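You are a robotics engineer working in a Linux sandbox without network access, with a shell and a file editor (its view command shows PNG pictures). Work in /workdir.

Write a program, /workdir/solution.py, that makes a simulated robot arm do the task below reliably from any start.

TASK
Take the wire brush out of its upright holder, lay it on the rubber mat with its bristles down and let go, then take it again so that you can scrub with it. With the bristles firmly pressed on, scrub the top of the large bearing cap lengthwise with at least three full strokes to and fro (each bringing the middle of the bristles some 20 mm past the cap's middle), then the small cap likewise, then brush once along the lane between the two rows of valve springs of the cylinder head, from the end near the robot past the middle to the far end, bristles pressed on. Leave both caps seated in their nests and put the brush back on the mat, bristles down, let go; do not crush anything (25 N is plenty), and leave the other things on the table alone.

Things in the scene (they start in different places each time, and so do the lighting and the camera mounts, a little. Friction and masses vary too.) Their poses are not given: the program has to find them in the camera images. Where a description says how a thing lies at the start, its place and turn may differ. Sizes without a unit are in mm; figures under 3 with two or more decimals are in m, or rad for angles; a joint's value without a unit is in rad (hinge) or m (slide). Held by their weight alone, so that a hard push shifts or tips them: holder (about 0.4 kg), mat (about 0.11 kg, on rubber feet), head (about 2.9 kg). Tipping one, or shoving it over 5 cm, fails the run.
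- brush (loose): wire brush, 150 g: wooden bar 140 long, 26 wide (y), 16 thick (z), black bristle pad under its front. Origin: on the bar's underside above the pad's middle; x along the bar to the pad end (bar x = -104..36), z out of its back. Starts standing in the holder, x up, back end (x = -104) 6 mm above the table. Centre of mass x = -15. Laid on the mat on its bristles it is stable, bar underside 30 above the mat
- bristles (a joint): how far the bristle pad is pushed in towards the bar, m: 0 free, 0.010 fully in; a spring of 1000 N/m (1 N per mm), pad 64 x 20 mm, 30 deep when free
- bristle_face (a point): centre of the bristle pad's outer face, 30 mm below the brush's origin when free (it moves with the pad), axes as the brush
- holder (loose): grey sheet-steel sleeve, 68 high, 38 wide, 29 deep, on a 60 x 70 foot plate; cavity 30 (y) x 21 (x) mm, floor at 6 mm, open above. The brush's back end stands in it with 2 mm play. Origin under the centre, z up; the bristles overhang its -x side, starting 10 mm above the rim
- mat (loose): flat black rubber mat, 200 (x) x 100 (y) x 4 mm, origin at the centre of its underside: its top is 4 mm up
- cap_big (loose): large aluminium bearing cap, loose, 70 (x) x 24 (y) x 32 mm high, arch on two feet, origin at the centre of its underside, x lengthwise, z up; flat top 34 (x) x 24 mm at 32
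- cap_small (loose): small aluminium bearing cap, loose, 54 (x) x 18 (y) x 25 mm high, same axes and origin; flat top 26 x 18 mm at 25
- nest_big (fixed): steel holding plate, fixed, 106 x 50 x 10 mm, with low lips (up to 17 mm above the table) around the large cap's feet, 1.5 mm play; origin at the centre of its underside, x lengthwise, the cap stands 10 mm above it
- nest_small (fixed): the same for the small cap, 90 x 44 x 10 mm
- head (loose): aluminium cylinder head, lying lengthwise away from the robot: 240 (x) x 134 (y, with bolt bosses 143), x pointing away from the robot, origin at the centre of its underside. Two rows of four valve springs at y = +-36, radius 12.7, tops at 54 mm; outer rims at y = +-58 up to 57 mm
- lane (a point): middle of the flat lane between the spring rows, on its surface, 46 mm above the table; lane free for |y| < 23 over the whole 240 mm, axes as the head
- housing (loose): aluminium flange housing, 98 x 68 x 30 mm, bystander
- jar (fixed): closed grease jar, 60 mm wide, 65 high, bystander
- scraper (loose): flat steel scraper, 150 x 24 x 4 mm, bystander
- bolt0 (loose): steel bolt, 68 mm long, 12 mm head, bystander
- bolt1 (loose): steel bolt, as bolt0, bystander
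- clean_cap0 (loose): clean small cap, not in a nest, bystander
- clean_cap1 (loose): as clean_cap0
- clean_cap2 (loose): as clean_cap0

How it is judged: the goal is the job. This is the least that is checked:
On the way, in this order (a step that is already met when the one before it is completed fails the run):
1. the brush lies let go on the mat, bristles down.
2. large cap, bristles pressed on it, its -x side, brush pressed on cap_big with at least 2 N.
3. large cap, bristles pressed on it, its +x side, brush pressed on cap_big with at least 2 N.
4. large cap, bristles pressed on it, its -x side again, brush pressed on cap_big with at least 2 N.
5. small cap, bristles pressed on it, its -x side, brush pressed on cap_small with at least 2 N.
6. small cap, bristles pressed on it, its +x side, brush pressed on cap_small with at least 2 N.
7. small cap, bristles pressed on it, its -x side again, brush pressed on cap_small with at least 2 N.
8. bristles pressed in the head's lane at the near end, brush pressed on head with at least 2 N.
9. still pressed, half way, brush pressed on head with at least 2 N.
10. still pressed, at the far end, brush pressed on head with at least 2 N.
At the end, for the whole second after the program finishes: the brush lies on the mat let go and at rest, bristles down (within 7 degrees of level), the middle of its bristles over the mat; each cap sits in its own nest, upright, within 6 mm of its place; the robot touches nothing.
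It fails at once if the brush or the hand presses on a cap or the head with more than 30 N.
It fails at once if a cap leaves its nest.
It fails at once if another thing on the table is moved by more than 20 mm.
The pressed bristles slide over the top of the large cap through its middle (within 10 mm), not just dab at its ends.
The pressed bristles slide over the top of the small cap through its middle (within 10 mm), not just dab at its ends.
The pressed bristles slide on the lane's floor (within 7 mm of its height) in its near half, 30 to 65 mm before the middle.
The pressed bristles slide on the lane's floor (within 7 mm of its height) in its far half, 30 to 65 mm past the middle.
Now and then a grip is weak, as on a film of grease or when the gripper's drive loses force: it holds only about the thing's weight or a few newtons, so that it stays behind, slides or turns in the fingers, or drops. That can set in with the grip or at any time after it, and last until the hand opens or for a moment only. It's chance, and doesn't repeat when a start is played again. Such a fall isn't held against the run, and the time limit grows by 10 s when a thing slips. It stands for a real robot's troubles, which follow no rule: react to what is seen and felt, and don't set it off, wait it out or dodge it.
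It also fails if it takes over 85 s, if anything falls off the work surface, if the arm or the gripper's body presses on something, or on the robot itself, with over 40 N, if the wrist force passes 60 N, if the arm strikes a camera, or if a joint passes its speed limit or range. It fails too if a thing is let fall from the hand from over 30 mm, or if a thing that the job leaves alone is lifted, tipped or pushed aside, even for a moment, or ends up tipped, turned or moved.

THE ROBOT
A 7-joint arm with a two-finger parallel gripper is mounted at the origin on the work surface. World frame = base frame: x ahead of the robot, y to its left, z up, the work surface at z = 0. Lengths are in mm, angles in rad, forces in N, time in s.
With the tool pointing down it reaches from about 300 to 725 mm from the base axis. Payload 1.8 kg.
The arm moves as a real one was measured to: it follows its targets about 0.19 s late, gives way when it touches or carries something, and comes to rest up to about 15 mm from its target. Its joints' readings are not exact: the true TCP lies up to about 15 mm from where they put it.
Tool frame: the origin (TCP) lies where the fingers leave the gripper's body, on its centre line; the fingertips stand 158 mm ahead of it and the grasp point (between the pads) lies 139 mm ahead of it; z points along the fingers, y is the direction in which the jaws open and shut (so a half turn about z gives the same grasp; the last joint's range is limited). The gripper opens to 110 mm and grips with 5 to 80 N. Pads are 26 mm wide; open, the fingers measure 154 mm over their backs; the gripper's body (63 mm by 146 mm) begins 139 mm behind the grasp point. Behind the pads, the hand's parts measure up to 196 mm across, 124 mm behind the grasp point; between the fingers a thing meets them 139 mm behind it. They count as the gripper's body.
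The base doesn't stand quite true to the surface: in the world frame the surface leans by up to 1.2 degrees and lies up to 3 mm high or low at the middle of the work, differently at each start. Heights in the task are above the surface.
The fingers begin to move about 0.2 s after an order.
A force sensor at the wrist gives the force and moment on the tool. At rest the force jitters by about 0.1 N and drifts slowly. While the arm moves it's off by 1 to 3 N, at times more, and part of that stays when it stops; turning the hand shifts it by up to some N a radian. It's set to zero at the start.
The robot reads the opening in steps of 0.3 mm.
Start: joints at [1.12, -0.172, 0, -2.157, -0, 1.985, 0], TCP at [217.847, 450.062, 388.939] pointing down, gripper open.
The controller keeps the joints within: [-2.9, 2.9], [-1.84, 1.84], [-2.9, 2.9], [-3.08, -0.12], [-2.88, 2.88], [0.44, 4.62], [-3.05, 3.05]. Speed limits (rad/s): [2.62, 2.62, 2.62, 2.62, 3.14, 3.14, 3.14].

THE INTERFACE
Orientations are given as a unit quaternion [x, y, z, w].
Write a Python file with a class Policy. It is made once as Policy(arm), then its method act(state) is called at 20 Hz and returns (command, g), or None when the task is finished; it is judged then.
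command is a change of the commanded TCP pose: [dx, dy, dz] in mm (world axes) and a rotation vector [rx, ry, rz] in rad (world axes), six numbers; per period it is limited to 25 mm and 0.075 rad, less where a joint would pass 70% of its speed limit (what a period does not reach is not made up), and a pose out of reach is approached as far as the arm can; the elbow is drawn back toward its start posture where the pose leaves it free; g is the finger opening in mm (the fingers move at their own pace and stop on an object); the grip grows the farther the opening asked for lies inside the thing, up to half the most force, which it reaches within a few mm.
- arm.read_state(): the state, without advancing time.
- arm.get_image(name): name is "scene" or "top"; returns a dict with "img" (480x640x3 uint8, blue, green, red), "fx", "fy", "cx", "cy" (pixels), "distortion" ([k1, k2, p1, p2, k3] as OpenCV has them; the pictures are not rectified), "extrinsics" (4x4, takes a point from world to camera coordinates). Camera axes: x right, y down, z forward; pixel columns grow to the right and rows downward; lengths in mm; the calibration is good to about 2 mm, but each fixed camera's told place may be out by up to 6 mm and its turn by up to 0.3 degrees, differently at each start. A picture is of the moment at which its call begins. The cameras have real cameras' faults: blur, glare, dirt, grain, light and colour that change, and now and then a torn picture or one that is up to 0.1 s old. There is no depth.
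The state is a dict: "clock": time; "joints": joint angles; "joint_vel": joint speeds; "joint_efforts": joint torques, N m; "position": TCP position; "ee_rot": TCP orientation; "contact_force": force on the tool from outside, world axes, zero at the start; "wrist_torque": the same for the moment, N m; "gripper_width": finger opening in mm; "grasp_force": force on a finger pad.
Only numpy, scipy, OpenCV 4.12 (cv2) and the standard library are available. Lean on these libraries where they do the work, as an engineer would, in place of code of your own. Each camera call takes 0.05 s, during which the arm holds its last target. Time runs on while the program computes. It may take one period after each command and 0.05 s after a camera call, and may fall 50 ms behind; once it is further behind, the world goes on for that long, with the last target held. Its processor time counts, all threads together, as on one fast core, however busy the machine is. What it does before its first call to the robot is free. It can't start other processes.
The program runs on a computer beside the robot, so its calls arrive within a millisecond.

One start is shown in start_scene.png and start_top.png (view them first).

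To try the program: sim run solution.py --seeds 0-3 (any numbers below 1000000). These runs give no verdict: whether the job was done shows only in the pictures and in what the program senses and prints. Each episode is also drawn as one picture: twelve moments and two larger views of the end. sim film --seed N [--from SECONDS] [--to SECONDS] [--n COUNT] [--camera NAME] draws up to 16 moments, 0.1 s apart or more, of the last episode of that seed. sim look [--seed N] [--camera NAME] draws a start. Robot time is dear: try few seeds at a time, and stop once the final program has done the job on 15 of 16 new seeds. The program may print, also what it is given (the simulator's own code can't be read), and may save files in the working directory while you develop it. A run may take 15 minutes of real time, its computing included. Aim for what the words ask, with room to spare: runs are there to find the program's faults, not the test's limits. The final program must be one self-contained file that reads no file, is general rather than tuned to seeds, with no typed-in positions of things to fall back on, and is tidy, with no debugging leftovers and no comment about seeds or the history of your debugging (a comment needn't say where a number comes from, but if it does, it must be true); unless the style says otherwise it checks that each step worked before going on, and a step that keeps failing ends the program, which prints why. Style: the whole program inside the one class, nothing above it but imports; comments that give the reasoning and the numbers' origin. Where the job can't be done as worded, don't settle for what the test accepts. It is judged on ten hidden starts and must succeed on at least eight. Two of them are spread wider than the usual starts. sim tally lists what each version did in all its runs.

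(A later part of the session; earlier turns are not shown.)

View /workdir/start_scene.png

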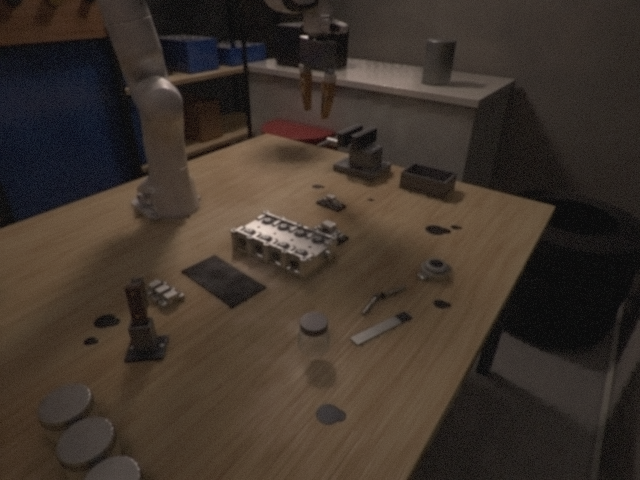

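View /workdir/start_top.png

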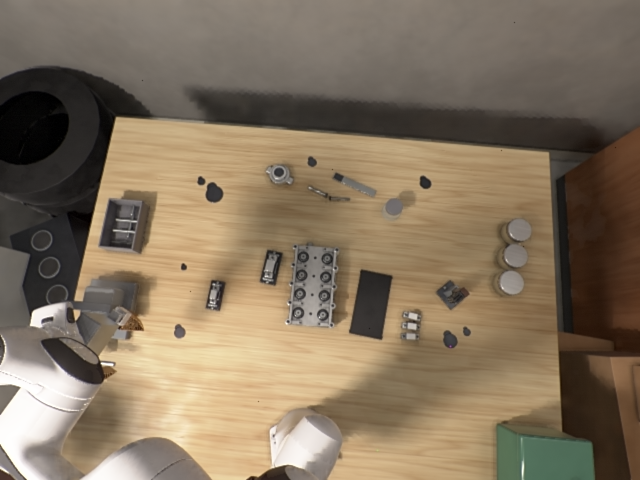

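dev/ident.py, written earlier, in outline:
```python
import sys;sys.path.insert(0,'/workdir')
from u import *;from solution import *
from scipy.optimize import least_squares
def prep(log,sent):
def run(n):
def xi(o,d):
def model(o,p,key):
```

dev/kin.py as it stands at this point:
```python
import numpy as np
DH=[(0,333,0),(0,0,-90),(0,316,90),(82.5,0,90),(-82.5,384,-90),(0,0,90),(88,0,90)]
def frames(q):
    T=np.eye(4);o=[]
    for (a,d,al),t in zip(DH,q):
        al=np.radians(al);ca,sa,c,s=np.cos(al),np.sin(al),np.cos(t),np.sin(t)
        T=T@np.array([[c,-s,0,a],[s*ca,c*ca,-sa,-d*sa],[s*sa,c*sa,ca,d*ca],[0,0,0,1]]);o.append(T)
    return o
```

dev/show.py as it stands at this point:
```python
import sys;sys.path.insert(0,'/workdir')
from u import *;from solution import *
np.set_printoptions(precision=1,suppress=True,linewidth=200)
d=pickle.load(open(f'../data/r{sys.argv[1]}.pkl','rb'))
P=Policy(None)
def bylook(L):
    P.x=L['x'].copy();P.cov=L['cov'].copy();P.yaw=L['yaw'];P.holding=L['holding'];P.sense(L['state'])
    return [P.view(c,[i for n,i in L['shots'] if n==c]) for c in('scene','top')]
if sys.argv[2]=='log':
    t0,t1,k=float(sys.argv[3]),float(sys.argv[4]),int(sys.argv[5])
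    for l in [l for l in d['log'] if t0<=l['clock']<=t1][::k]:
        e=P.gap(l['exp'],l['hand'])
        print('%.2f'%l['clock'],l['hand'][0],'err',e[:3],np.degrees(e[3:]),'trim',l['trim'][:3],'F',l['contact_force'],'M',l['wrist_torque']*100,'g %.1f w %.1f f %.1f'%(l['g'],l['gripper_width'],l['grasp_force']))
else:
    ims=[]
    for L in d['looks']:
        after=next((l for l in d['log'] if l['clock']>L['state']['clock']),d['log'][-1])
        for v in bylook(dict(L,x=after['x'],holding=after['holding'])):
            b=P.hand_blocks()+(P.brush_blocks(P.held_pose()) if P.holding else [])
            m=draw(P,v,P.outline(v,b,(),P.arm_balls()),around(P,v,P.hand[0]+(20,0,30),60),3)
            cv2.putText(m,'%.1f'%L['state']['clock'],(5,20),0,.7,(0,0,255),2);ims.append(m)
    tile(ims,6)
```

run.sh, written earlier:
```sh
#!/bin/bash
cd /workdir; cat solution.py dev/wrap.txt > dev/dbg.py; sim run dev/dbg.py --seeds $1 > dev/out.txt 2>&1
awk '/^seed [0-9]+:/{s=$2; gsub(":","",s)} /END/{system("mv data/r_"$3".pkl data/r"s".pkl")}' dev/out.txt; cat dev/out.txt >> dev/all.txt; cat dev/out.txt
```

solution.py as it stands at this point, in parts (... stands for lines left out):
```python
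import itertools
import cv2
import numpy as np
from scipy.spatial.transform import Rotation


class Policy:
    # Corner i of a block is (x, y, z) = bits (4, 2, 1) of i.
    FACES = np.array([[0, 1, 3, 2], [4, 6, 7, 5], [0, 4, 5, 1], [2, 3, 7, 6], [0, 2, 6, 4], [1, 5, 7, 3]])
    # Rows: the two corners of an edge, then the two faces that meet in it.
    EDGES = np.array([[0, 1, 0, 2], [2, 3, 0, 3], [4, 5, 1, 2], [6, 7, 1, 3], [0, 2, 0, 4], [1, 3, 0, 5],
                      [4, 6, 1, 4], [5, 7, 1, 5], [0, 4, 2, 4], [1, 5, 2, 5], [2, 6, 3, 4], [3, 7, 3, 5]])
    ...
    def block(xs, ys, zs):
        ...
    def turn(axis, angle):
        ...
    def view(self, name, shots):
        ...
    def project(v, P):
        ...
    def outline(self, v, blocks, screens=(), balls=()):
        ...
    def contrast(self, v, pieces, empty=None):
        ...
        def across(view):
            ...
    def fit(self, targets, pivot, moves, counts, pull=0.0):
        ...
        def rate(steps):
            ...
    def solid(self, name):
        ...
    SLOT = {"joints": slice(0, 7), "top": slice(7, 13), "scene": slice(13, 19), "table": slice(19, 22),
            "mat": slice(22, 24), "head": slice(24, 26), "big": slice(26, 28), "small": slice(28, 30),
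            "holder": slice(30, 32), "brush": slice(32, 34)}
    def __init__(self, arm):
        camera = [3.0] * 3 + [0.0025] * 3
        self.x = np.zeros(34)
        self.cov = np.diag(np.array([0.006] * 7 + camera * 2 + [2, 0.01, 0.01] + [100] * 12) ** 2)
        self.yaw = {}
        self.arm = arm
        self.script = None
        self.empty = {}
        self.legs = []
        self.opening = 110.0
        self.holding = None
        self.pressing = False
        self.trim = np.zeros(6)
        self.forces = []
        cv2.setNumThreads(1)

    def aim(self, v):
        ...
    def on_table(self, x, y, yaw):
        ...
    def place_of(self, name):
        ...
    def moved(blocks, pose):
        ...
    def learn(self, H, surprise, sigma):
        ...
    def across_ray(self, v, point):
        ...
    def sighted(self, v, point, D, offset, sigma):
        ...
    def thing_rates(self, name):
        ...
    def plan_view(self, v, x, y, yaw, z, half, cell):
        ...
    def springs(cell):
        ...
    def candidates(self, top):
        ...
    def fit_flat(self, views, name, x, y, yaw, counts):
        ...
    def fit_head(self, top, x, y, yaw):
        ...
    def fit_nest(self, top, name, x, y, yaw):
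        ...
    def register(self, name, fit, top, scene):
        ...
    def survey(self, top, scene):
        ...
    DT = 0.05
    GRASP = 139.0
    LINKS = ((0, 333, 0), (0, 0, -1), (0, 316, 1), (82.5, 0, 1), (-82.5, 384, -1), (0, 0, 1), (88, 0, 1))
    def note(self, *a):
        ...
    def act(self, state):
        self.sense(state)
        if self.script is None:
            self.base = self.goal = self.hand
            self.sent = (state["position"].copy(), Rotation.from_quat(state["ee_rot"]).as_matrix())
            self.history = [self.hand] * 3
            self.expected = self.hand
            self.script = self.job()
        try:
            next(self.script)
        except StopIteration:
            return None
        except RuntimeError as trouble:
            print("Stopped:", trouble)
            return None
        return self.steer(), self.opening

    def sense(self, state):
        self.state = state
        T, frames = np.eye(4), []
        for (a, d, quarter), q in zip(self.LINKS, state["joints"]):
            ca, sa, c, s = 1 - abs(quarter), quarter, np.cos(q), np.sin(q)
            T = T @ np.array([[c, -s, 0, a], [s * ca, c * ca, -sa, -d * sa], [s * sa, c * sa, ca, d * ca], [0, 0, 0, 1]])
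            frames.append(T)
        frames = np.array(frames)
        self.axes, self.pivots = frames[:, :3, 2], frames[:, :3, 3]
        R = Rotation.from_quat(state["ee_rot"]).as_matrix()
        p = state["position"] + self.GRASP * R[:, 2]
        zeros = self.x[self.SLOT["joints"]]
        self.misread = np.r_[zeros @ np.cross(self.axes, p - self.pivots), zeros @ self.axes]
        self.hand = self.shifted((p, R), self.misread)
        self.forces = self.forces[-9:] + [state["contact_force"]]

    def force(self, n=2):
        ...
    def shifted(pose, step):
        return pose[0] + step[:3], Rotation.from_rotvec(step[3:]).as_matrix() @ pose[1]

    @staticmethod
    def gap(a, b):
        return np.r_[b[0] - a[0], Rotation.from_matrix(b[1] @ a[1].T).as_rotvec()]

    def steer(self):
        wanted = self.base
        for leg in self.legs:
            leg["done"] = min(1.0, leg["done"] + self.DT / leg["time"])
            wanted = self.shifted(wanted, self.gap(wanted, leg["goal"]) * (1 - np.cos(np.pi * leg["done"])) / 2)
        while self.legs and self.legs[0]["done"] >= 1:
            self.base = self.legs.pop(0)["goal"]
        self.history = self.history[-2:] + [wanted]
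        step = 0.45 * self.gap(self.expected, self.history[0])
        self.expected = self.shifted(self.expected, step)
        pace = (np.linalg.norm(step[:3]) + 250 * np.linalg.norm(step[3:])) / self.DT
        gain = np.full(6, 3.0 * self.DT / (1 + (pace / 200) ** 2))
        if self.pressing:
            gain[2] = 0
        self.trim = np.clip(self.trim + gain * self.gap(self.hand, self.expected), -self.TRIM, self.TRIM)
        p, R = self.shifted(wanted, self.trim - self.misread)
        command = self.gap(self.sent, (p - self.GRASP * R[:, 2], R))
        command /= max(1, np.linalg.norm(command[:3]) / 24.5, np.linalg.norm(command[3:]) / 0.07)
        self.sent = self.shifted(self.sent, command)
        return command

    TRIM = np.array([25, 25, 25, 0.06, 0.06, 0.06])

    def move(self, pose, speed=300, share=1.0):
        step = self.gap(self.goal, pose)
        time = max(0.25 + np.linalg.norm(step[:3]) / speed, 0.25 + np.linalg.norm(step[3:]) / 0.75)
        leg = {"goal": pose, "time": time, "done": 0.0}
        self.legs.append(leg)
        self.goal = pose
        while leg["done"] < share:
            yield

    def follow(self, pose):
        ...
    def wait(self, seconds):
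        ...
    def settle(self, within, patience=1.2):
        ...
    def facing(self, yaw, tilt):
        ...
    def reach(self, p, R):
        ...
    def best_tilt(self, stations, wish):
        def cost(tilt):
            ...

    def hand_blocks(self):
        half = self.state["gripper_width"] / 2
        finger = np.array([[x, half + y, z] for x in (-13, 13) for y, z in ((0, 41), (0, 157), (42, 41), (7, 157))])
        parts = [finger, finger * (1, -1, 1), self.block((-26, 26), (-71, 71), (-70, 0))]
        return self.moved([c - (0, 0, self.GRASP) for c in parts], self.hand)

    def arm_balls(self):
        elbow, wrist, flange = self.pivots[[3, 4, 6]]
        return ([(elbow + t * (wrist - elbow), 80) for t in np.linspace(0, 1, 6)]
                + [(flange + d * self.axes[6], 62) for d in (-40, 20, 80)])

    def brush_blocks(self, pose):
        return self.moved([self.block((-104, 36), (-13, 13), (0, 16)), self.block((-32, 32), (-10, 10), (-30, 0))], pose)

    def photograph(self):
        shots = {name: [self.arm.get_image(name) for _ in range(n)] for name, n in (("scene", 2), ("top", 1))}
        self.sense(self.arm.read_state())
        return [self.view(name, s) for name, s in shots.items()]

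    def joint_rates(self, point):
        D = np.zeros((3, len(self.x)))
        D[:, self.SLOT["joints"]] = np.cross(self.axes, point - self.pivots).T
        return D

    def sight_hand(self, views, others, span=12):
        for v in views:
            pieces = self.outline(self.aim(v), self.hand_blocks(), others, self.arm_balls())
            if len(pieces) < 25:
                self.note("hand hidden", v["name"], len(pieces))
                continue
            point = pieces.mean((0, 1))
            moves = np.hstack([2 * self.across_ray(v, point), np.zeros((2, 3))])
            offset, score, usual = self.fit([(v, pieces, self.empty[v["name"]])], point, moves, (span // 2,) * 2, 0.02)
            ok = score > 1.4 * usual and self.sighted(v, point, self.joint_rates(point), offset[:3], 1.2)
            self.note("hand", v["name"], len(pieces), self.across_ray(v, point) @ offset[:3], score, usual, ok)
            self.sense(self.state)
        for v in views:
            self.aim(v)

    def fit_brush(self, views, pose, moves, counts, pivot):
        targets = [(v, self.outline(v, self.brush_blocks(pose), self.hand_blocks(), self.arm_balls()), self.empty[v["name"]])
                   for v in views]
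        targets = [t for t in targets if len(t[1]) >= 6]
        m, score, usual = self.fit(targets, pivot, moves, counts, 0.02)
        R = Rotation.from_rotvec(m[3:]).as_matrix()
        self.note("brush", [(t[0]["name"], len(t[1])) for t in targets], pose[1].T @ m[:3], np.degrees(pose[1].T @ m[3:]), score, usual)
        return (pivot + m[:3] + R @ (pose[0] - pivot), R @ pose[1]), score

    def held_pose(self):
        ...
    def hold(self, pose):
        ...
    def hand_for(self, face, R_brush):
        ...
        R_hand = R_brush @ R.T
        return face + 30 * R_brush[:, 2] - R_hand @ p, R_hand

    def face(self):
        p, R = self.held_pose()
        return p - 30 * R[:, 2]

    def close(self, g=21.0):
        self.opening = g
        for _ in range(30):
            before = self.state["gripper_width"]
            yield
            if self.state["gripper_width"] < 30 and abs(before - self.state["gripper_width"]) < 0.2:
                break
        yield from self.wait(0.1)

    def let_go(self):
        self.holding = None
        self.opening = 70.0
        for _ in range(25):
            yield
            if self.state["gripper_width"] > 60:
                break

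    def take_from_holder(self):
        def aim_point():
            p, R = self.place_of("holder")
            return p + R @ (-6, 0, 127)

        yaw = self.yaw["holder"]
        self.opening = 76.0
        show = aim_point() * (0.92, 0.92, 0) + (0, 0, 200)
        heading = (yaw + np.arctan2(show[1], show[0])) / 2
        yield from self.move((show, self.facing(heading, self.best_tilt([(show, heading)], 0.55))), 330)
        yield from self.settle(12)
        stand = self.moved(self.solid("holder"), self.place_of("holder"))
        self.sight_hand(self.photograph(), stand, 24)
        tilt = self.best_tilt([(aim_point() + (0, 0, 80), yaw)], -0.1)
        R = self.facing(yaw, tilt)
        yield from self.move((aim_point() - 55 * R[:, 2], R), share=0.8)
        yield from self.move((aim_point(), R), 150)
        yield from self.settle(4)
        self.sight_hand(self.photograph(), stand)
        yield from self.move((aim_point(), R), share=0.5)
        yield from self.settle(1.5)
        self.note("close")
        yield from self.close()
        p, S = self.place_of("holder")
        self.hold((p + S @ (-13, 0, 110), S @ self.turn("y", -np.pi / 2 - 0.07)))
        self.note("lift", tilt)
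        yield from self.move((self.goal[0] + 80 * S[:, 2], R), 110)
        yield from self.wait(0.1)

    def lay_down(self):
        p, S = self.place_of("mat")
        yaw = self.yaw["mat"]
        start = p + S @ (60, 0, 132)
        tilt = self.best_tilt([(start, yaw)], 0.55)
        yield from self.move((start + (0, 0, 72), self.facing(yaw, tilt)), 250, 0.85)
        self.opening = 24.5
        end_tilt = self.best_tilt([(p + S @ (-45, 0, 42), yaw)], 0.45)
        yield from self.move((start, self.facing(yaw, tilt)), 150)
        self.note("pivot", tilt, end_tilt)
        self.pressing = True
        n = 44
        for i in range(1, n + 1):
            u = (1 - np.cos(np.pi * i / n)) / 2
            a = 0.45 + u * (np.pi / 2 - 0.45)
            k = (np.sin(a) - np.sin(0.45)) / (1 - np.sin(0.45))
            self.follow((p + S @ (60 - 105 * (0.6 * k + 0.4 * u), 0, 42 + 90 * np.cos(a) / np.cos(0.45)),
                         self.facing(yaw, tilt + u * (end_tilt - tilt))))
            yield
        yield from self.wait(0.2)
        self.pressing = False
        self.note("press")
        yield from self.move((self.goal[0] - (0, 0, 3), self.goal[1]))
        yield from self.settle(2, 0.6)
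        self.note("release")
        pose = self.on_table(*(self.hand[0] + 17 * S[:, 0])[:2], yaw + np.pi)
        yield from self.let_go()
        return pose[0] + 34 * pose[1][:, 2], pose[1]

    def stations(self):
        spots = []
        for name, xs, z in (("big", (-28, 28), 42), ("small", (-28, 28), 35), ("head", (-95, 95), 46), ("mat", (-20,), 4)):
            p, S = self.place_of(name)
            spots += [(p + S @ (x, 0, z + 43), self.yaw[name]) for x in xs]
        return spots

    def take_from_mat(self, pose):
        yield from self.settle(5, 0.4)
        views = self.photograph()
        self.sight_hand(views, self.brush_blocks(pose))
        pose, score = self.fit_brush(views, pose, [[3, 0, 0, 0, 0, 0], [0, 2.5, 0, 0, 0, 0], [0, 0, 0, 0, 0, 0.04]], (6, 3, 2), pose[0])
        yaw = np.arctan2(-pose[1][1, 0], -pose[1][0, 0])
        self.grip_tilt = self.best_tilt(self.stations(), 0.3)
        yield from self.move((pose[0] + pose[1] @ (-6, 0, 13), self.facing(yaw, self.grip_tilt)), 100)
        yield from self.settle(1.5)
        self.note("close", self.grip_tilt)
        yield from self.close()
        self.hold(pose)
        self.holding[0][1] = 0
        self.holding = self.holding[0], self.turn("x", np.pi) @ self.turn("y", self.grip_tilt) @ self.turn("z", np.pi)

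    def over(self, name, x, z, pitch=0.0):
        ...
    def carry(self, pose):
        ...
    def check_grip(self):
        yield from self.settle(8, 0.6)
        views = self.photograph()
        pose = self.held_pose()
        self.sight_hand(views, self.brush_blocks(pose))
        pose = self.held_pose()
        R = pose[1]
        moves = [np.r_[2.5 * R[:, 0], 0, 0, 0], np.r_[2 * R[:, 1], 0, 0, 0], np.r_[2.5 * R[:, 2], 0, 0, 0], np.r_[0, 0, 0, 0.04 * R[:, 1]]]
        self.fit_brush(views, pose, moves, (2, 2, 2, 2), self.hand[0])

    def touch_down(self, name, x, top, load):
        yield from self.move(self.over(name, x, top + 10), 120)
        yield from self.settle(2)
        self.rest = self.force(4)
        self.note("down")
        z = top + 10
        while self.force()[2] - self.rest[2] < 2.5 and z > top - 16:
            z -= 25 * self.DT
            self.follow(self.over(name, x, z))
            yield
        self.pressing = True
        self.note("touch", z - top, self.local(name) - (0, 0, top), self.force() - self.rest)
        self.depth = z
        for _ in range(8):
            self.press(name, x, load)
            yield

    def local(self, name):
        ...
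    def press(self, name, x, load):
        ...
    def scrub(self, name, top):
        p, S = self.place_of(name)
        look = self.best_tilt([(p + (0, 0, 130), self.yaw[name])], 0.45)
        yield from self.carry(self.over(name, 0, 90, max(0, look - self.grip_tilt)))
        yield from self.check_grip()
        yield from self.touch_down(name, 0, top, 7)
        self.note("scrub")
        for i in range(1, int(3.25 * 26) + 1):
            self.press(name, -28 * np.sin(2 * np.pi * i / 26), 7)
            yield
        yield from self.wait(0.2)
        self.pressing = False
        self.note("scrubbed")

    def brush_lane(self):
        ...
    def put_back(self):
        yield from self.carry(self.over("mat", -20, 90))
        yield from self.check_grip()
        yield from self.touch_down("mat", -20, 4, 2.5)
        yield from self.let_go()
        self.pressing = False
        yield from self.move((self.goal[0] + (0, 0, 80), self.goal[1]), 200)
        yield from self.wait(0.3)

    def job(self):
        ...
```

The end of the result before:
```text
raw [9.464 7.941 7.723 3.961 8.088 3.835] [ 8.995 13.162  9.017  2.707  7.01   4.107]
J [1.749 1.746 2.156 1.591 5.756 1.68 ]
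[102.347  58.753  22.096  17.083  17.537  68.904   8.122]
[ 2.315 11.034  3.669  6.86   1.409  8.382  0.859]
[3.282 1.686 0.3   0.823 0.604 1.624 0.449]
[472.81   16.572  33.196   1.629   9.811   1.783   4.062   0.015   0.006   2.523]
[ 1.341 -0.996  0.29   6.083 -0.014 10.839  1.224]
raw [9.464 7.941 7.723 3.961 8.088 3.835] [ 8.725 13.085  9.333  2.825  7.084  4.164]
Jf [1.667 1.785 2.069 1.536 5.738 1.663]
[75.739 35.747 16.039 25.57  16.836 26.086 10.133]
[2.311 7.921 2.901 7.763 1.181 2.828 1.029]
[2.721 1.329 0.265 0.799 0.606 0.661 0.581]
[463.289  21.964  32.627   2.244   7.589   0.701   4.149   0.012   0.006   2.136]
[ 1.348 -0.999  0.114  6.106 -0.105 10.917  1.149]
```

```bash
cd /workdir/dev; cat > ident2.py <<'E'
from ident import *
o=run(0);W=np.r_[[1e3]*3,[300]*3]
log,_=pickle.load(open('../data/ex1.pkl','rb'))
sent=[(l['cp']+139*Rotation.from_quat(l['cR']).as_matrix()[:,2],Rotation.from_quat(l['cR']).as_matrix()) for l in log];sent=sent[1:]+sent[-1:]
e=prep(log,sent);e['w']+=100
ok=(o['F'][:,2]<1.2)&~((o['t']>13.3)&(o['t']<17.4))&(np.abs(o['qd']).max(1)>.02)
oke=(e['t']<15)&(np.abs(e['qd']).max(1)>.02)
p0=np.r_[40,30,50,25,35,25,10,4,6,5,5,3,2,1,[.7]*7,750,15,37,2,4,3,2,.1,.01,1.5]
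wins=[(o['t']>a)&(o['t']<=b)&ok for a,b in((7,11),(12.3,29),(29,60))]
def res(z,show=0):
    p=p0*np.exp(z[:31]);r=((xi(o,z[31]*.1)-model(o,p,'J'))*W);re=((xi(e,z[31]*.1)-model(e,p,'J'))*W)[oke]
    if show:
        for t in range(0,55,2):
            m=ok&(o['t']>=t)&(o['t']<t+2)
            if m.any():print(t,r[m].mean(0),r[m].std(0))
        print('ex',re.mean(0),re.std(0))
    return np.r_[np.vstack([r[w]-r[w].mean(0) for w in wins]+[re]).ravel(),z[:31]*5]
r=least_squares(res,np.r_[np.zeros(31),1.3],loss='soft_l1',f_scale=2);p=p0*np.exp(r.x[:31]);res(r.x,1)
print(r.fun[:-31].reshape(-1,6).std(0));print(p[:7],p[7:14],p[14:21],p[21:],r.x[31:],sep='\n');np.save('p.npy',p)
for l in pickle.load(open('../data/r0.pkl','rb'))['log'][:260:6]:print('%.1f'%l['clock'],l['joints'],l['joint_vel'])
E
OMP_NUM_THREADS=1 python3 ident2.py
```

```text
0 [-0.934  2.221  0.607  0.534 -0.735  0.736] [1.557 0.821 1.912 1.238 1.842 1.046]
2 [-1.57  -4.076  1.976 -1.489 -2.316 -0.676] [2.875 3.662 2.521 1.153 1.665 1.533]
4 [ 1.301  2.159  3.801 -0.151 -3.29   1.074] [1.36  3.881 2.074 0.759 2.755 1.649]
6 [ 0.094  1.343  3.829  1.039 -1.533  1.211] [1.895 2.4   2.028 2.028 1.148 2.501]
8 [-0.525  0.016  3.157  0.829 -0.655 -0.188] [1.999 1.527 0.937 1.132 1.82  0.344]
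10 [-3.086  0.041  3.301 -0.826  0.294 -0.796] [1.907 2.344 1.061 1.625 1.545 1.418]
12 [-1.854 -1.109  3.699 -1.779 -0.448 -1.025] [1.806 1.372 1.429 1.172 1.501 1.   ]
16 [-2.929  1.369  6.426 -0.493 11.84   0.554] [0.457 0.666 0.355 0.301 0.603 0.687]
18 [-2.317 -0.217  7.297 -0.897 12.172  2.341] [1.351 1.459 1.949 1.686 0.965 1.773]
20 [-0.719  0.288  6.605  0.559 10.744  1.869] [1.916 1.195 0.812 1.558 1.508 1.151]
22 [-1.602  0.323  7.126 -1.159 12.187  1.914] [1.212 1.377 1.8   1.938 1.35  1.235]
24 [-0.135  1.639  7.867  1.678 11.885  2.688] [1.094 1.104 0.808 1.568 1.271 1.04 ]
28 [-5.521 -0.087  1.779  0.95  15.603  0.533] [1.911 0.952 2.688 0.513 2.183 2.396]
30 [-1.068  0.631  6.963  0.485 11.71   2.11 ] [1.789 1.134 1.502 1.578 1.03  1.164]
32 [-1.61   0.17   7.423  0.009 12.746  1.898] [1.158 1.172 1.534 1.271 1.43  1.379]
38 [-2.586  0.858  6.124  0.709 11.96   1.611] [1.886 1.758 1.787 2.225 1.387 1.093]
40 [ 0.244  0.242  7.781  0.933 10.94   1.9  ] [1.665 0.669 0.844 0.597 0.516 1.449]
42 [-0.392  0.923  7.863  1.13  11.187  1.556] [0.895 0.207 0.94  0.214 1.762 0.095]
46 [-1.33   1.957  6.924  2.025 12.149  4.387] [2.391 1.094 2.805 0.435 2.09  2.025]
48 [ 0.286  2.009  6.982  0.78  11.577  0.991] [1.46  1.914 1.227 0.873 0.883 1.566]
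50 [-0.513 -0.151  7.753  0.379 12.191  1.683] [1.306 1.024 0.646 0.847 1.398 2.273]
52 [-0.729 -0.503  7.652 -0.174 11.447  0.561] [1.47  0.914 0.899 1.571 1.309 2.369]
ex [-0.107  0.738  3.23   0.42  -1.113  0.936] [2.659 2.502 1.922 2.377 2.117 2.033]
[2.078 1.877 2.257 1.815 2.564 1.812]
[53.287 52.421 40.029  7.728 46.767 57.073  6.633]
[2.324 9.652 4.216 3.534 4.609 6.052 0.802]
[1.024 1.287 0.484 0.653 1.292 1.455 0.302]
[372.855  12.61   28.981   1.406   7.201   0.986   3.757   0.018   0.005   1.76 ]
[1.323]
0.0 [ 1.12  -0.171  0.    -2.156  0.     1.985  0.   ] [-0.002 -0.    -0.001  0.     0.001  0.002  0.   ]
1.0 [ 1.119 -0.171 -0.    -2.157 -0.     1.985  0.   ] [-0.026 -0.001 -0.001 -0.023 -0.    -0.001 -0.   ]
1.3 [ 1.089 -0.218 -0.013 -2.221 -0.016  1.994  0.035] [-0.19  -0.391 -0.083 -0.447 -0.162  0.104  0.229]
1.6 [ 1.    -0.4   -0.045 -2.406 -0.087  2.031  0.119] [-0.42  -0.777 -0.131 -0.735 -0.303  0.124  0.309]
1.9 [ 0.827 -0.652 -0.099 -2.631 -0.196  2.068  0.198] [-0.74  -0.852 -0.245 -0.713 -0.42   0.14   0.184]
2.2 [ 0.56  -0.869 -0.201 -2.812 -0.339  2.142  0.222] [-1.002 -0.508 -0.448 -0.463 -0.536  0.403  0.011]
2.5 [ 0.268 -0.913 -0.355 -2.892 -0.499  2.324  0.231] [-0.863  0.207 -0.529 -0.063 -0.473  0.774  0.098]
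2.8 [ 0.068 -0.757 -0.489 -2.862 -0.584  2.58   0.28 ] [-0.457  0.787 -0.337  0.299 -0.039  0.813  0.184]
3.1 [-0.019 -0.498 -0.561 -2.737 -0.561  2.782  0.333] [-0.152  0.838 -0.15   0.457  0.306  0.511  0.084]
3.4 [-0.046 -0.29  -0.581 -2.617 -0.445  2.889  0.337] [-0.055  0.512  0.002  0.308  0.35   0.214 -0.   ]
3.7 [-0.075 -0.203 -0.554 -2.565 -0.39   2.919  0.337] [-0.163  0.08   0.219  0.039  0.042  0.01  -0.   ]
4.0 [-0.123 -0.2   -0.487 -2.564 -0.382  2.919  0.337] [-0.145 -0.009  0.191 -0.     0.043  0.    -0.009]
4.3 [-0.162 -0.216 -0.444 -2.576 -0.355  2.919  0.306] [-0.117 -0.093  0.106 -0.086  0.112  0.001 -0.155]
4.6 [-0.195 -0.241 -0.414 -2.602 -0.323  2.919  0.265] [-0.109 -0.056  0.109 -0.063  0.101  0.001 -0.103]
5.1 [-0.229 -0.247 -0.377 -2.609 -0.287  2.919  0.239] [-0.016 -0.003  0.01   0.03   0.185 -0.037 -0.132]
5.4 [-0.22  -0.211 -0.375 -2.488 -0.149  2.724  0.135] [ 0.071  0.392 -0.     0.885  0.656 -1.189 -0.47 ]
5.7 [-0.221  0.016 -0.37  -2.109  0.027  2.302  0.022] [-0.139  1.051  0.099  1.468  0.444 -1.5   -0.233]
6.0 [-0.299  0.349 -0.317 -1.69   0.111  1.931 -0.014] [-0.302  1.025  0.202  1.341  0.136 -0.773 -0.058]
6.3 [-0.362  0.527 -0.266 -1.463  0.125  1.856 -0.022] [-0.124  0.207  0.139  0.058 -0.001  0.016 -0.019]
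6.6 [-0.391  0.548 -0.231 -1.502  0.125  1.91  -0.026] [-0.074 -0.029  0.085 -0.22  -0.001  0.254 -0.008]
6.9 [-0.409  0.499 -0.208 -1.59   0.125  1.974 -0.027] [-0.046 -0.265  0.073 -0.313  0.001  0.129  0.   ]
7.2 [-0.421  0.429 -0.187 -1.662  0.118  1.993 -0.027] [-0.04  -0.148  0.065 -0.149 -0.072  0.027 -0.   ]
7.5 [-0.434  0.415 -0.169 -1.681  0.095  2.    -0.027] [-0.045  0.001  0.057 -0.02  -0.065  0.013 -0.   ]
8.0 [-0.449  0.421 -0.15  -1.682  0.076  2.005 -0.012] [-0.019  0.023  0.012 -0.    -0.053  0.04   0.037]
8.3 [-0.462  0.436 -0.14  -1.668  0.065  2.009 -0.   ] [-0.048  0.068  0.051  0.091 -0.02   0.001  0.034]
8.6 [-0.475  0.453 -0.124 -1.644  0.061  2.009  0.008] [-0.038  0.031  0.051  0.053 -0.014 -0.001  0.02 ]
8.9 [-0.486  0.455 -0.11  -1.638  0.056  2.009  0.012] [-0.038 -0.001  0.041  0.002 -0.016 -0.     0.005]
9.2 [-0.497  0.455 -0.098 -1.637  0.051  2.002  0.013] [-0.032 -0.001  0.036  0.    -0.018 -0.03   0.006]
9.5 [-0.506  0.455 -0.088 -1.637  0.046  1.996  0.016] [-0.026  0.     0.032  0.003 -0.015 -0.009  0.01 ]
9.8 [-0.513  0.455 -0.08  -1.636  0.041  1.995  0.019] [-0.023 -0.001  0.027  0.002 -0.013 -0.001  0.008]
10.1 [-0.519  0.454 -0.072 -1.634  0.038  1.992  0.021] [-0.02  -0.024  0.025  0.038 -0.012 -0.069  0.004]
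10.4 [-0.525  0.426 -0.066 -1.599  0.034  1.926  0.024] [-0.017 -0.155  0.015  0.192 -0.025 -0.328  0.013]
10.7 [-0.531  0.383 -0.061 -1.537  0.029  1.83   0.027] [-0.018 -0.098  0.017  0.177 -0.01  -0.253  0.011]
11.0 [-0.535  0.374 -0.056 -1.513  0.026  1.798  0.03 ] [-0.014  0.016  0.018  0.001 -0.014 -0.001  0.007]
11.3 [-0.537  0.366 -0.041 -1.559  0.024  1.859  0.027] [ 0.    -0.177  0.114 -0.498 -0.     0.673 -0.109]
11.6 [-0.537  0.229  0.008 -1.82   0.03   2.154 -0.068] [ 0.016 -0.681  0.175 -1.138  0.152  1.17  -0.517]
11.9 [-0.51   0.025  0.044 -2.17   0.158  2.515 -0.29 ] [ 0.186 -0.578  0.048 -1.075  0.696  1.148 -0.958]
12.2 [-0.43  -0.093  0.038 -2.413  0.415  2.791 -0.602] [ 0.342 -0.215 -0.125 -0.51   0.86   0.635 -0.972]
12.5 [-0.34  -0.104 -0.014 -2.499  0.631  2.916 -0.829] [ 0.254  0.13  -0.18  -0.122  0.747  0.292 -0.707]
12.8 [-0.287 -0.014 -0.039 -2.499  0.876  2.995 -1.051] [ 0.078  0.377 -0.     0.096  0.563  0.177 -0.511]
13.1 [-0.282  0.066 -0.039 -2.452  0.909  3.014 -1.081] [ 0.001  0.123  0.     0.146 -0.002 -0.001 -0.   ]
13.4 [-0.284  0.076 -0.039 -2.44   0.909  3.014 -1.081] [-0.028 -0.001  0.002 -0.031  0.    -0.002 -0.   ]
13.7 [-0.297  0.069 -0.035 -2.483  0.929  3.019 -1.094] [-0.039 -0.089  0.029 -0.246  0.235  0.041 -0.207]
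14.0 [-0.3    0.026 -0.027 -2.551  1.053  3.037 -1.214] [-0.001 -0.141  0.016 -0.229  0.482  0.024 -0.493]
```

```bash
cd /workdir/dev; cat > ident3.py <<'E'
exec(open('ident2.py').read().split('p0=')[0])
wins=[(o['t']>a)&(o['t']<=b)&ok for a,b in((0,12.8),(16,60))]
def m2(o,p,mode):
    Kq,lag,f=p[:7],p[7:14],p[14:21];kx,mw,mh=p[21:24];J=o['J'][:,:3];JT=J.transpose(0,2,1)
    K=np.diag(Kq)+(mode>0)*kx*JT@J
    M=mw*o['Je'].transpose(0,2,1)@o['Je']*(mode==2)+mh*o['Jf'][:,:3].transpose(0,2,1)@o['Jf'][:,:3]
    tau=(M@o['qdd'][...,None])[...,0]+f*np.tanh(o['qd']/.008)+o['Jt'][:,2]*(1.5*(o['w']<26))[:,None]
    return (o['Jt']@(np.linalg.solve(K,tau[...,None])+(lag*o['qd'])[...,None]))[...,0]
p0=np.r_[100,100,100,60,50,50,20,[.07]*7,[.8]*7,400,5,5]
for mode in(0,1,2):
  def res(z):
    p=p0*np.exp(z[:24]);r=((xi(o,z[24]*.1)-m2(o,p,mode))*W);re=((xi(e,z[24]*.1)-m2(e,p,mode))*W)[oke]
    return np.r_[np.vstack([r[w]-r[w].mean(0) for w in wins]+[re-re.mean(0)]).ravel(),z[:24]*4]
  r=least_squares(res,np.r_[np.zeros(24),1.3],loss='soft_l1',f_scale=2);p=p0*np.exp(r.x[:24])
  print(r.fun[:-24].reshape(-1,6).std(0));print(p[:7],p[7:14],p[14:21],p[14:21]/p[:7]*1e3,p[21:],r.x[24:],sep='\n')
E
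OMP_NUM_THREADS=1 python3 ident3.py
```

```text
[4.703 2.967 3.42  2.13  2.598 2.106]
[ 257.183  155.274  308.456 1011.801   89.962  118.417   29.078]
[0.036 0.096 0.032 0.101 0.032 0.069 0.045]
[0.551 0.457 0.62  3.124 1.395 1.702 0.55 ]
[ 2.142  2.942  2.011  3.087 15.506 14.37  18.923]
[400.      5.      1.955]
[1.891]
[3.058 2.256 2.337 1.97  2.075 2.288]
[ 42.73    8.821  67.375   0.398 136.696  60.352  28.489]
[0.048 0.082 0.054 0.089 0.059 0.072 0.067]
[0.611 0.661 0.552 0.409 2.337 1.41  0.562]
[  14.301   74.89     8.187 1027.025   17.096   23.357   19.713]
[331.801   5.      2.491]
[1.681]
[3.095 2.299 2.135 1.959 2.089 2.289]
[ 34.65   13.062  64.015   0.497 124.718  54.659  28.312]
[0.056 0.089 0.061 0.095 0.067 0.08  0.075]
[0.574 0.747 0.659 0.468 2.149 1.298 0.565]
[ 16.557  57.197  10.298 940.433  17.233  23.75   19.961]
[328.565   1.964   2.304]
[1.594]
```

```bash
cd /workdir/dev; python3 - <<'E'
s=open('../solution.py').read()
a=s.index('    def steer(self):');b=s.index('    def move(self')
s=s[:a]+'''    JOINT_SPRING = np.array([53, 52, 40, 8, 47, 57, 6.6])
    JOINT_DAMPER = np.array([2.3, 9.7, 4.2, 3.5, 4.6, 6.1, 0.8])
    JOINT_FRICTION = np.array([1.0, 1.3, 0.5, 0.65, 1.3, 1.45, 0.3])
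    TOOL_SPRING = np.repeat([373, 12.6], 3)
    TOOL_DAMPER = np.repeat([29, 1.4], 3)
    METRES = np.repeat([1e-3, 1], 3)
    TRIM = np.repeat([25, 0.07], 3)
    KI, KV, V0 = 1.5, 1.0, 0.015

    def jacobian(self, point, joints=7):
        J = np.vstack([np.cross(self.axes, point - self.pivots).T / 1000, self.axes.T])
        return J * (np.arange(7) < joints)

    def lead(self, twist, nudge):
        J = self.jacobian(self.hand[0])
        inverse = J.T @ np.linalg.inv(J @ J.T + 1e-4 * np.eye(6))
        speeds = inverse @ (twist * self.METRES)
        change = (speeds - self.speeds) / self.DT
        self.speeds = speeds
        speeds = speeds + (np.eye(7) - inverse @ J) @ self.state["joint_vel"]
        tool = self.jacobian(self.state["position"])
        elbow, flange = self.jacobian(self.pivots[3], 4)[:3], self.jacobian(self.pivots[6] + 107 * self.axes[6])[:3]
        torque = (self.JOINT_DAMPER * speeds + tool.T @ (self.TOOL_DAMPER * (tool @ speeds))
                  + (7 * elbow.T @ elbow + 4 * flange.T @ flange) @ change
                  + self.JOINT_FRICTION * np.tanh((speeds + inverse @ (nudge * self.METRES)) / self.V0)
                  + J[2] * (1.5 if self.holding else 0))
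        stiffness = np.diag(self.JOINT_SPRING) + tool.T @ (self.TOOL_SPRING[:, None] * tool)
        return J @ np.linalg.solve(stiffness, torque) / self.METRES

    def steer(self):
        wanted = self.base
        for leg in self.legs:
            u = leg["done"] = min(1.0, leg["done"] + self.DT / leg["time"])
            wanted = self.shifted(wanted, self.gap(wanted, leg["goal"]) * u ** 3 * (10 - 15 * u + 6 * u * u))
        while self.legs and self.legs[0]["done"] >= 1:
            self.base = self.legs.pop(0)["goal"]
        twist = self.gap(self.history[-1], wanted) / self.DT
        self.history = self.history[-3:] + [wanted]
        self.expected = self.shifted(self.history[0], 0.8 * self.gap(*self.history[:2]))
        error = self.gap(self.hand, self.expected)
        if self.pressing:
            error[2] = 0
        pace = np.linalg.norm(twist[:3]) + 250 * np.linalg.norm(twist[3:])
        self.trim = np.clip(self.trim + self.KI * self.DT / (1 + (pace / 200) ** 2) * error, -self.TRIM, self.TRIM)
        p, R = self.shifted(wanted, self.trim + self.lead(twist, self.KV * error) - self.misread)
        command = self.gap(self.sent, (p - self.GRASP * R[:, 2], R))
        command /= max(1, np.linalg.norm(command[:3]) / 24.5, np.linalg.norm(command[3:]) / 0.07)
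        self.sent = self.shifted(self.sent, command)
        return command

'''+s[b:]
s=s.replace("[self.hand] * 3","[self.hand] * 4").replace("        self.forces = []\n","        self.forces = []\n        self.speeds = np.zeros(7)\n")
s=s.replace("time = max(0.25 + np.linalg.norm(step[:3]) / speed, 0.25 + np.linalg.norm(step[3:]) / 0.75)","time = 0.45 + max(np.linalg.norm(step[:3]) / speed, np.linalg.norm(step[3:]) / 0.7)")
open('../solution.py','w').write(s)
E
sed -i 's/trim=s.trim.copy(),/trim=s.trim.copy(), sent=(s.sent[0] + 139 * s.sent[1][:, 2], s.sent[1]),/' wrap.txt
cat > fake.py <<'E'
import sys;sys.path.insert(0,'/workdir')
from solution import *;from kin import frames
np.set_printoptions(precision=1,suppress=True,linewidth=200)
def kin(q):
    F=np.array(frames(q));ax,pv=F[:,:3,2],F[:,:3,3];p=pv[6]+190.5*ax[6]
    jac=lambda p,n=7:np.vstack([np.cross(ax,p-pv).T/1e3,ax.T])*(np.arange(7)<n)
    return p,F[6,:3,:3],jac(p),jac(pv[3],4)[:3],jac(pv[6]+107*ax[6])[:3]
def sim(job,seed=0,**kw):
    rng=np.random.default_rng(seed);p=np.load('p.npy');p[14:21]*=np.exp(rng.normal(0,.25,7));p[7:14]*=np.exp(rng.normal(0,.15,7))
    P=Policy(None);P.__dict__.update(kw);P.job=lambda:job(P);P.marks=[]
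    q=np.array([1.12,-.172,0,-2.157,0,1.985,0]);qt=q.copy();qd=np.zeros(7);buf=[q.copy()]*27;L=[];t=0;bias=rng.normal(0,.2,7);vmax=0
    while 1:
        x,R,J,Je,Jf=kin(q)
        r=P.act(dict(clock=t,joints=q.copy(),joint_vel=qd.copy(),position=x,ee_rot=Rotation.from_matrix(R).as_quat(),contact_force=np.zeros(3),gripper_width=50))
        if r is None:return np.array(L),P.marks,vmax
        L.append(np.r_[t,P.gap(P.expected,P.hand)])
        xt,Rt,Jt,_,_=kin(qt);goal=P.shifted((xt,Rt),r[0]);q0=qt.copy()
        Ji=np.linalg.pinv(Jt);N=np.eye(7)-Ji@Jt;qt=qt-.02*N[2]*qt[2]/max(N[2,2],.2)
        for _ in range(2):
            xt,Rt,Jt,_,_=kin(qt);qt=qt+np.linalg.pinv(Jt)@(P.gap((xt,Rt),goal)*P.METRES)
        vmax=max(vmax,np.max(abs(qt-q0)/.05/np.r_[[2.62]*4,[3.14]*3]))
        K=np.diag(p[:7])+J.T@np.diag([p[21]]*3+[p[22]]*3)@J;D=np.diag(p[7:14])+J.T@np.diag([p[23]]*3+[p[24]]*3)@J
        M=7*Je.T@Je+4.5*Jf.T@Jf+.03*np.eye(7);h=.005;A=M+h*D;Ai=np.linalg.inv(A)
        for k in range(10):
            buf.append(q0+(qt-q0)*(k+1)/10);tg=buf.pop(0) if 0 else buf[-18]
            b=M@qd+h*(K@(tg-q)+bias);v=qd.copy()
            for it in range(6):
                for i in range(7):
                    r_=b[i]-A[i]@v+A[i,i]*v[i];v[i]=np.sign(r_)*max(abs(r_)-h*p[14+i],0)/A[i,i]
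            qd=v;q=q+h*qd
        t+=.05
def job(P):
    def mark(n):P.marks.append((n,P.state['clock'],P.goal[0]-P.hand[0]))
    a=np.array([540.,-340,127]);R=P.facing(-.5,-.1)
    yield from P.move((a*(.92,.92,0)+(0,0,200),P.facing(-.5,.6)),330);yield from P.wait(.2);mark('show')
    yield from P.move((a+(0,0,55),R),share=.8);yield from P.move((a,R),150);yield from P.wait(.15);mark('pre')
    yield from P.move((a+(3,-3,2),R));yield from P.settle(1.5);mark('fine')
    b=np.array([500.,300,130]);R=P.facing(.2,.3)
    yield from P.move((b,R));yield from P.wait(.2);mark('over');yield from P.move((b-(0,0,40),R),120);yield from P.settle(2);mark('low')
    for i in range(1,100):
        P.follow((b-(0,0,40)+R[:,0]*(1,1,0)*25*np.sin(2*np.pi*i/28),R));yield
    mark('end')
if __name__=='__main__':
  for kw in(dict(KI=1.5,KV=0),dict(KI=1.5,KV=1),dict(KI=1.5,KV=2.5),dict(KI=2.5,KV=1),dict(KI=1,KV=4),dict(KI=1.5,KV=1,V0=.03)):
    print(kw)
    for sd in(0,1,2):
        L,m,vm=sim(job,sd,**kw);e=L[-70:,1:4]@Rotation.from_euler('z',.2).as_matrix()
        print('  ',' '.join('%s %.1f:%.1f'%(n,t,np.linalg.norm(d)) for n,t,d in m[:-1]),'scrub',abs(e).max(0),'all',abs(L[:,1:4]).max(0),'%.2f'%vm)
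E
OMP_NUM_THREADS=1 python3 fake.py
```

```text
{'KI': 1.5, 'KV': 0}
   show 3.1:2.0 pre 5.3:5.0 fine 6.7:1.4 over 9.5:3.3 low 11.1:1.7 scrub [6.5 3.6 1.7] all [ 9.1 17.3  5.7] 0.65
   show 3.1:2.0 pre 5.3:4.6 fine 6.4:1.3 over 9.2:2.3 low 10.6:1.9 scrub [5.8 2.3 2.7] all [ 7.9 18.   7. ] 0.65
   show 3.1:2.6 pre 5.3:3.7 fine 7.0:2.2 over 9.9:2.2 low 11.0:1.8 scrub [7.3 2.4 1.5] all [ 9.1 18.8  6.6] 0.65
{'KI': 1.5, 'KV': 1}
   show 3.1:1.4 pre 5.3:3.0 fine 5.9:1.1 over 8.7:2.7 low 10.2:1.9 scrub [6.5 3.5 1.6] all [ 9.5 17.1  5.7] 0.65
   show 3.1:2.0 pre 5.3:3.1 fine 6.1:1.4 over 8.9:2.1 low 10.1:1.5 scrub [5.7 2.1 2.7] all [ 8.1 17.8  7.1] 0.65
   show 3.1:3.0 pre 5.3:2.8 fine 7.0:2.1 over 9.9:2.2 low 11.0:1.4 scrub [6.9 2.  1.4] all [ 8.7 18.7  6.6] 0.65
{'KI': 1.5, 'KV': 2.5}
   show 3.1:1.0 pre 5.3:2.7 fine 5.9:0.5 over 8.7:1.6 low 10.0:1.6 scrub [6.4 3.3 1.5] all [ 9.4 17.1  5.7] 0.64
   show 3.1:2.3 pre 5.3:2.3 fine 5.9:1.1 over 8.7:2.0 low 9.9:1.6 scrub [5.6 2.  2.7] all [ 8.2 17.8  7.4] 0.65
   show 3.1:2.5 pre 5.3:2.3 fine 7.0:1.4 over 9.8:2.4 low 11.0:1.3 scrub [6.7 1.6 1.3] all [ 8.5 18.6  6.6] 0.65
{'KI': 2.5, 'KV': 1}
   show 3.1:1.1 pre 5.3:4.2 fine 6.0:1.2 over 8.8:2.1 low 10.0:1.8 scrub [8.1 4.  2.2] all [ 9.  16.5  5.5] 0.65
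   show 3.1:2.6 pre 5.3:2.4 fine 6.0:1.3 over 8.8:2.3 low 10.0:1.6 scrub [6.4 2.4 3.7] all [ 7.8 17.1  7. ] 0.65
   show 3.1:3.6 pre 5.3:2.4 fine 7.0:1.5 over 9.9:1.8 low 11.8:1.6 scrub [8.2 2.4 1.8] all [ 9.3 18.1  6.4] 0.65
{'KI': 1, 'KV': 4}
   show 3.1:0.8 pre 5.3:2.0 fine 5.9:0.1 over 8.7:1.3 low 10.3:1.8 scrub [5.6 2.8 1.3] all [ 9.5 17.6  5.8] 0.71
   show 3.1:1.7 pre 5.3:2.2 fine 6.5:1.5 over 9.3:1.6 low 10.4:1.5 scrub [5.1 1.8 2.3] all [ 8.5 18.2  7.5] 0.64
   show 3.1:2.3 pre 5.3:2.1 fine 7.0:1.7 over 9.9:2.5 low 11.0:0.9 scrub [6.2 1.6 1. ] all [ 8.7 18.9  6.7] 0.73
{'KI': 1.5, 'KV': 1, 'V0': 0.03}
   show 3.1:2.1 pre 5.3:3.5 fine 6.1:1.4 over 8.9:2.3 low 10.4:1.7 scrub [6.6 3.3 1.7] all [ 9.3 17.1  5.7] 0.65
   show 3.1:2.0 pre 5.3:3.3 fine 6.4:1.4 over 9.2:1.7 low 11.0:2.0 scrub [5.9 2.1 2.9] all [ 7.7 17.8  7.1] 0.65
   show 3.1:2.6 pre 5.3:2.8 fine 7.0:1.7 over 9.9:2.0 low 11.0:1.8 scrub [7.1 2.3 1.5] all [ 8.8 18.6  6.6] 0.65
```

```bash
cd /workdir/dev; python3 - <<'E'
s=open('../solution.py').read()
def sub(a,b,new):
    global s
    i=s.index(a);j=s.index(b,i);s=s[:i]+new+s[j:]
s=s.replace("KI, KV, V0 = 1.5, 1.0, 0.015","KI, KV, V0 = 1.3, 3.0, 0.015")
s=s.replace("import numpy as np\n","import numpy as np\nfrom scipy.interpolate import PchipInterpolator\n")
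s=s.replace("        frames = np.array(frames)\n","        frames = self.frames = np.array(frames)\n")
sub("    def arm_balls","    def brush_blocks",'''    BALLS = ((3, 0, 0, -50, 68), (3, 0, 0, 50, 68), (4, 0, 0, -320, 66), (4, 0, 0, -240, 64), (4, 0, 55, -160, 54),
             (4, 0, 80, -80, 54), (4, 0, 75, 0, 62), (4, 0, 0, 0, 62), (6, 0, 0, -50, 56), (6, 0, 0, 10, 56),
             (6, 0, 0, 75, 56), (6, 42, 42, 80, 48))

    def arm_balls(self):
        return [(self.frames[link, :3] @ (x, y, z, 1), radius) for link, x, y, z, radius in self.BALLS]

''')
sub("    def sight_hand","    def fit_brush",'''    def sight_hand(self, v, others=(), span=12):
        self.aim(v)
        blocks = self.hand_blocks() + (self.brush_blocks(self.held_pose()) if self.holding and v["name"] == "top" else [])
        pieces = self.outline(v, blocks, others, self.arm_balls())
        if len(pieces) < (10 if self.holding else 22):
            self.note("hand hidden", v["name"], len(pieces))
            return
        point = pieces.mean((0, 1))
        moves = np.hstack([2 * self.across_ray(v, point), np.zeros((2, 3))])
        offset, score, usual = self.fit([(v, pieces, self.empty[v["name"]])], point, moves, (span // 2,) * 2, 0.02)
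        ok = score > 1.4 * usual and self.sighted(v, point, self.joint_rates(point), offset[:3], 1.2)
        self.note("hand", v["name"], len(pieces), self.across_ray(v, point) @ offset[:3], score, usual, ok)
        self.sense(self.state)
        self.aim(v)

''')
s=s.replace('''        self.sense(self.arm.read_state())
''','''        self.sense(self.arm.read_state())
        self.cov[:7, :7] += np.eye(7) * 0.001 ** 2
''')
s=s.replace("[0.006] * 7","[0.008] * 7")
s=s.replace("self.outline(v, self.brush_blocks(pose)","self.outline(self.aim(v), self.brush_blocks(pose)")
sub("    def close(","    def let_go",'''    def close(self):
        self.opening = 23.5
        for _ in range(30):
            before = self.state["gripper_width"]
            yield
            if self.state["gripper_width"] < 30 and abs(before - self.state["gripper_width"]) < 0.2:
                break
        yield from self.wait(0.1)
        self.note("grip", self.state["gripper_width"], self.state["grasp_force"])

''')
sub("        show = aim_point()","        yield from self.move((aim_point(), R), share",'''        show = aim_point() * (0.92, 0.92, 0) + (0, 0, 200)
        heading = np.arctan2(show[1], show[0])
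        yield from self.move((show, self.facing(heading, self.best_tilt([(show, heading)], 0.7))), 330)
        yield from self.settle(12)
        stand = self.moved(self.solid("holder"), self.place_of("holder"))
        for v in self.photograph():
            self.sight_hand(v, stand, 24)
        tilt = self.best_tilt([(aim_point() + (0, 0, 80), yaw)], -0.17)
        R = self.facing(yaw, tilt)
        yield from self.move((aim_point() - 60 * R[:, 2], R), share=0.75)
        yield from self.move((aim_point(), R), 150)
        yield from self.settle(6)
        for v in self.photograph():
            self.sight_hand(v, stand)
''')
s=s.replace("yield from self.move((aim_point(), R), share=0.5)","yield from self.move((aim_point(), R))")
s=s.replace("p + R @ (-6, 0, 127)","p + R @ (-6.5, 0, 127)")
s=s.replace('''R), 110)
        yield from self.wait(0.1)''','''R), 130)''')
sub("    def lay_down","    def stations",'''    def lay_down(self):
        p, S = self.place_of("mat")
        yaw = self.yaw["mat"]
        path = np.array([(55, 0, 130), (24, 0, 115), (0, 0, 98), (-20, 0, 75), (-32, 0, 59), (-58, 0, 40)]) @ S.T + p
        first, last = (self.best_tilt([(spot, yaw)], 0.45) for spot in path[[0, -1]])
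        yield from self.move((path[0] + (0, 0, 75), self.facing(yaw, first)), 250, 0.75)
        yield from self.move((path[0], self.facing(yaw, first)), 170, 0.6)
        self.opening += (self.state["grasp_force"] - 7) / 10
        yield from self.wait(0.3)
        self.note("pivot", first, last)
        self.pressing = True
        curve = PchipInterpolator(np.linspace(0, 1, len(path)), path)
        for u in (1 - np.cos(np.linspace(0, np.pi, 40))) / 2:
            self.follow((curve(u), self.facing(yaw, first + u * (last - first))))
            yield
        yield from self.wait(0.1)
        self.note("release", self.hand[0] - path[-1], self.force())
        pose = self.on_table(*(self.hand[0] + 14 * S[:, 0])[:2], yaw + np.pi)
        yield from self.let_go()
        self.pressing = False
        return pose[0] + 34 * pose[1][:, 2], pose[1]

''')
s=s.replace('''        self.sight_hand(views, self.brush_blocks(pose))
        pose, score''','''        for v in views:
            self.sight_hand(v, self.brush_blocks(pose))
        pose, score''')
sub("        views = self.photograph()\n        pose = self.held_pose()","    def touch_down",'''        scene, top = self.photograph()
        self.sight_hand(scene, self.brush_blocks(self.held_pose()))
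        pose = self.held_pose()
        R = pose[1]
        moves = [np.r_[3 * R[:, 0], 0, 0, 0], np.r_[3 * R[:, 2], 0, 0, 0], np.r_[0, 0, 0, 0.05 * R[:, 1]]]
        self.fit_brush([scene], pose, moves, (4, 3, 4), self.hand[0])
        self.sight_hand(top)

''')
s=s.replace("int(3.25 * 26) + 1","int(3.25 * 28) + 1").replace("-28 * np.sin(2 * np.pi * i / 26)","-27 * np.sin(2 * np.pi * i / 28)")
s=s.replace("(self.goal[0] + (0, 0, 80), self.goal[1]), 200)","(self.goal[0] + (0, 0, 80), self.goal[1]), 250)")
open('../solution.py','w').write(s)
E
./run.sh 0-1; python3 show.py 1 looks;  python3 show.py 1 log 5 30 3
```

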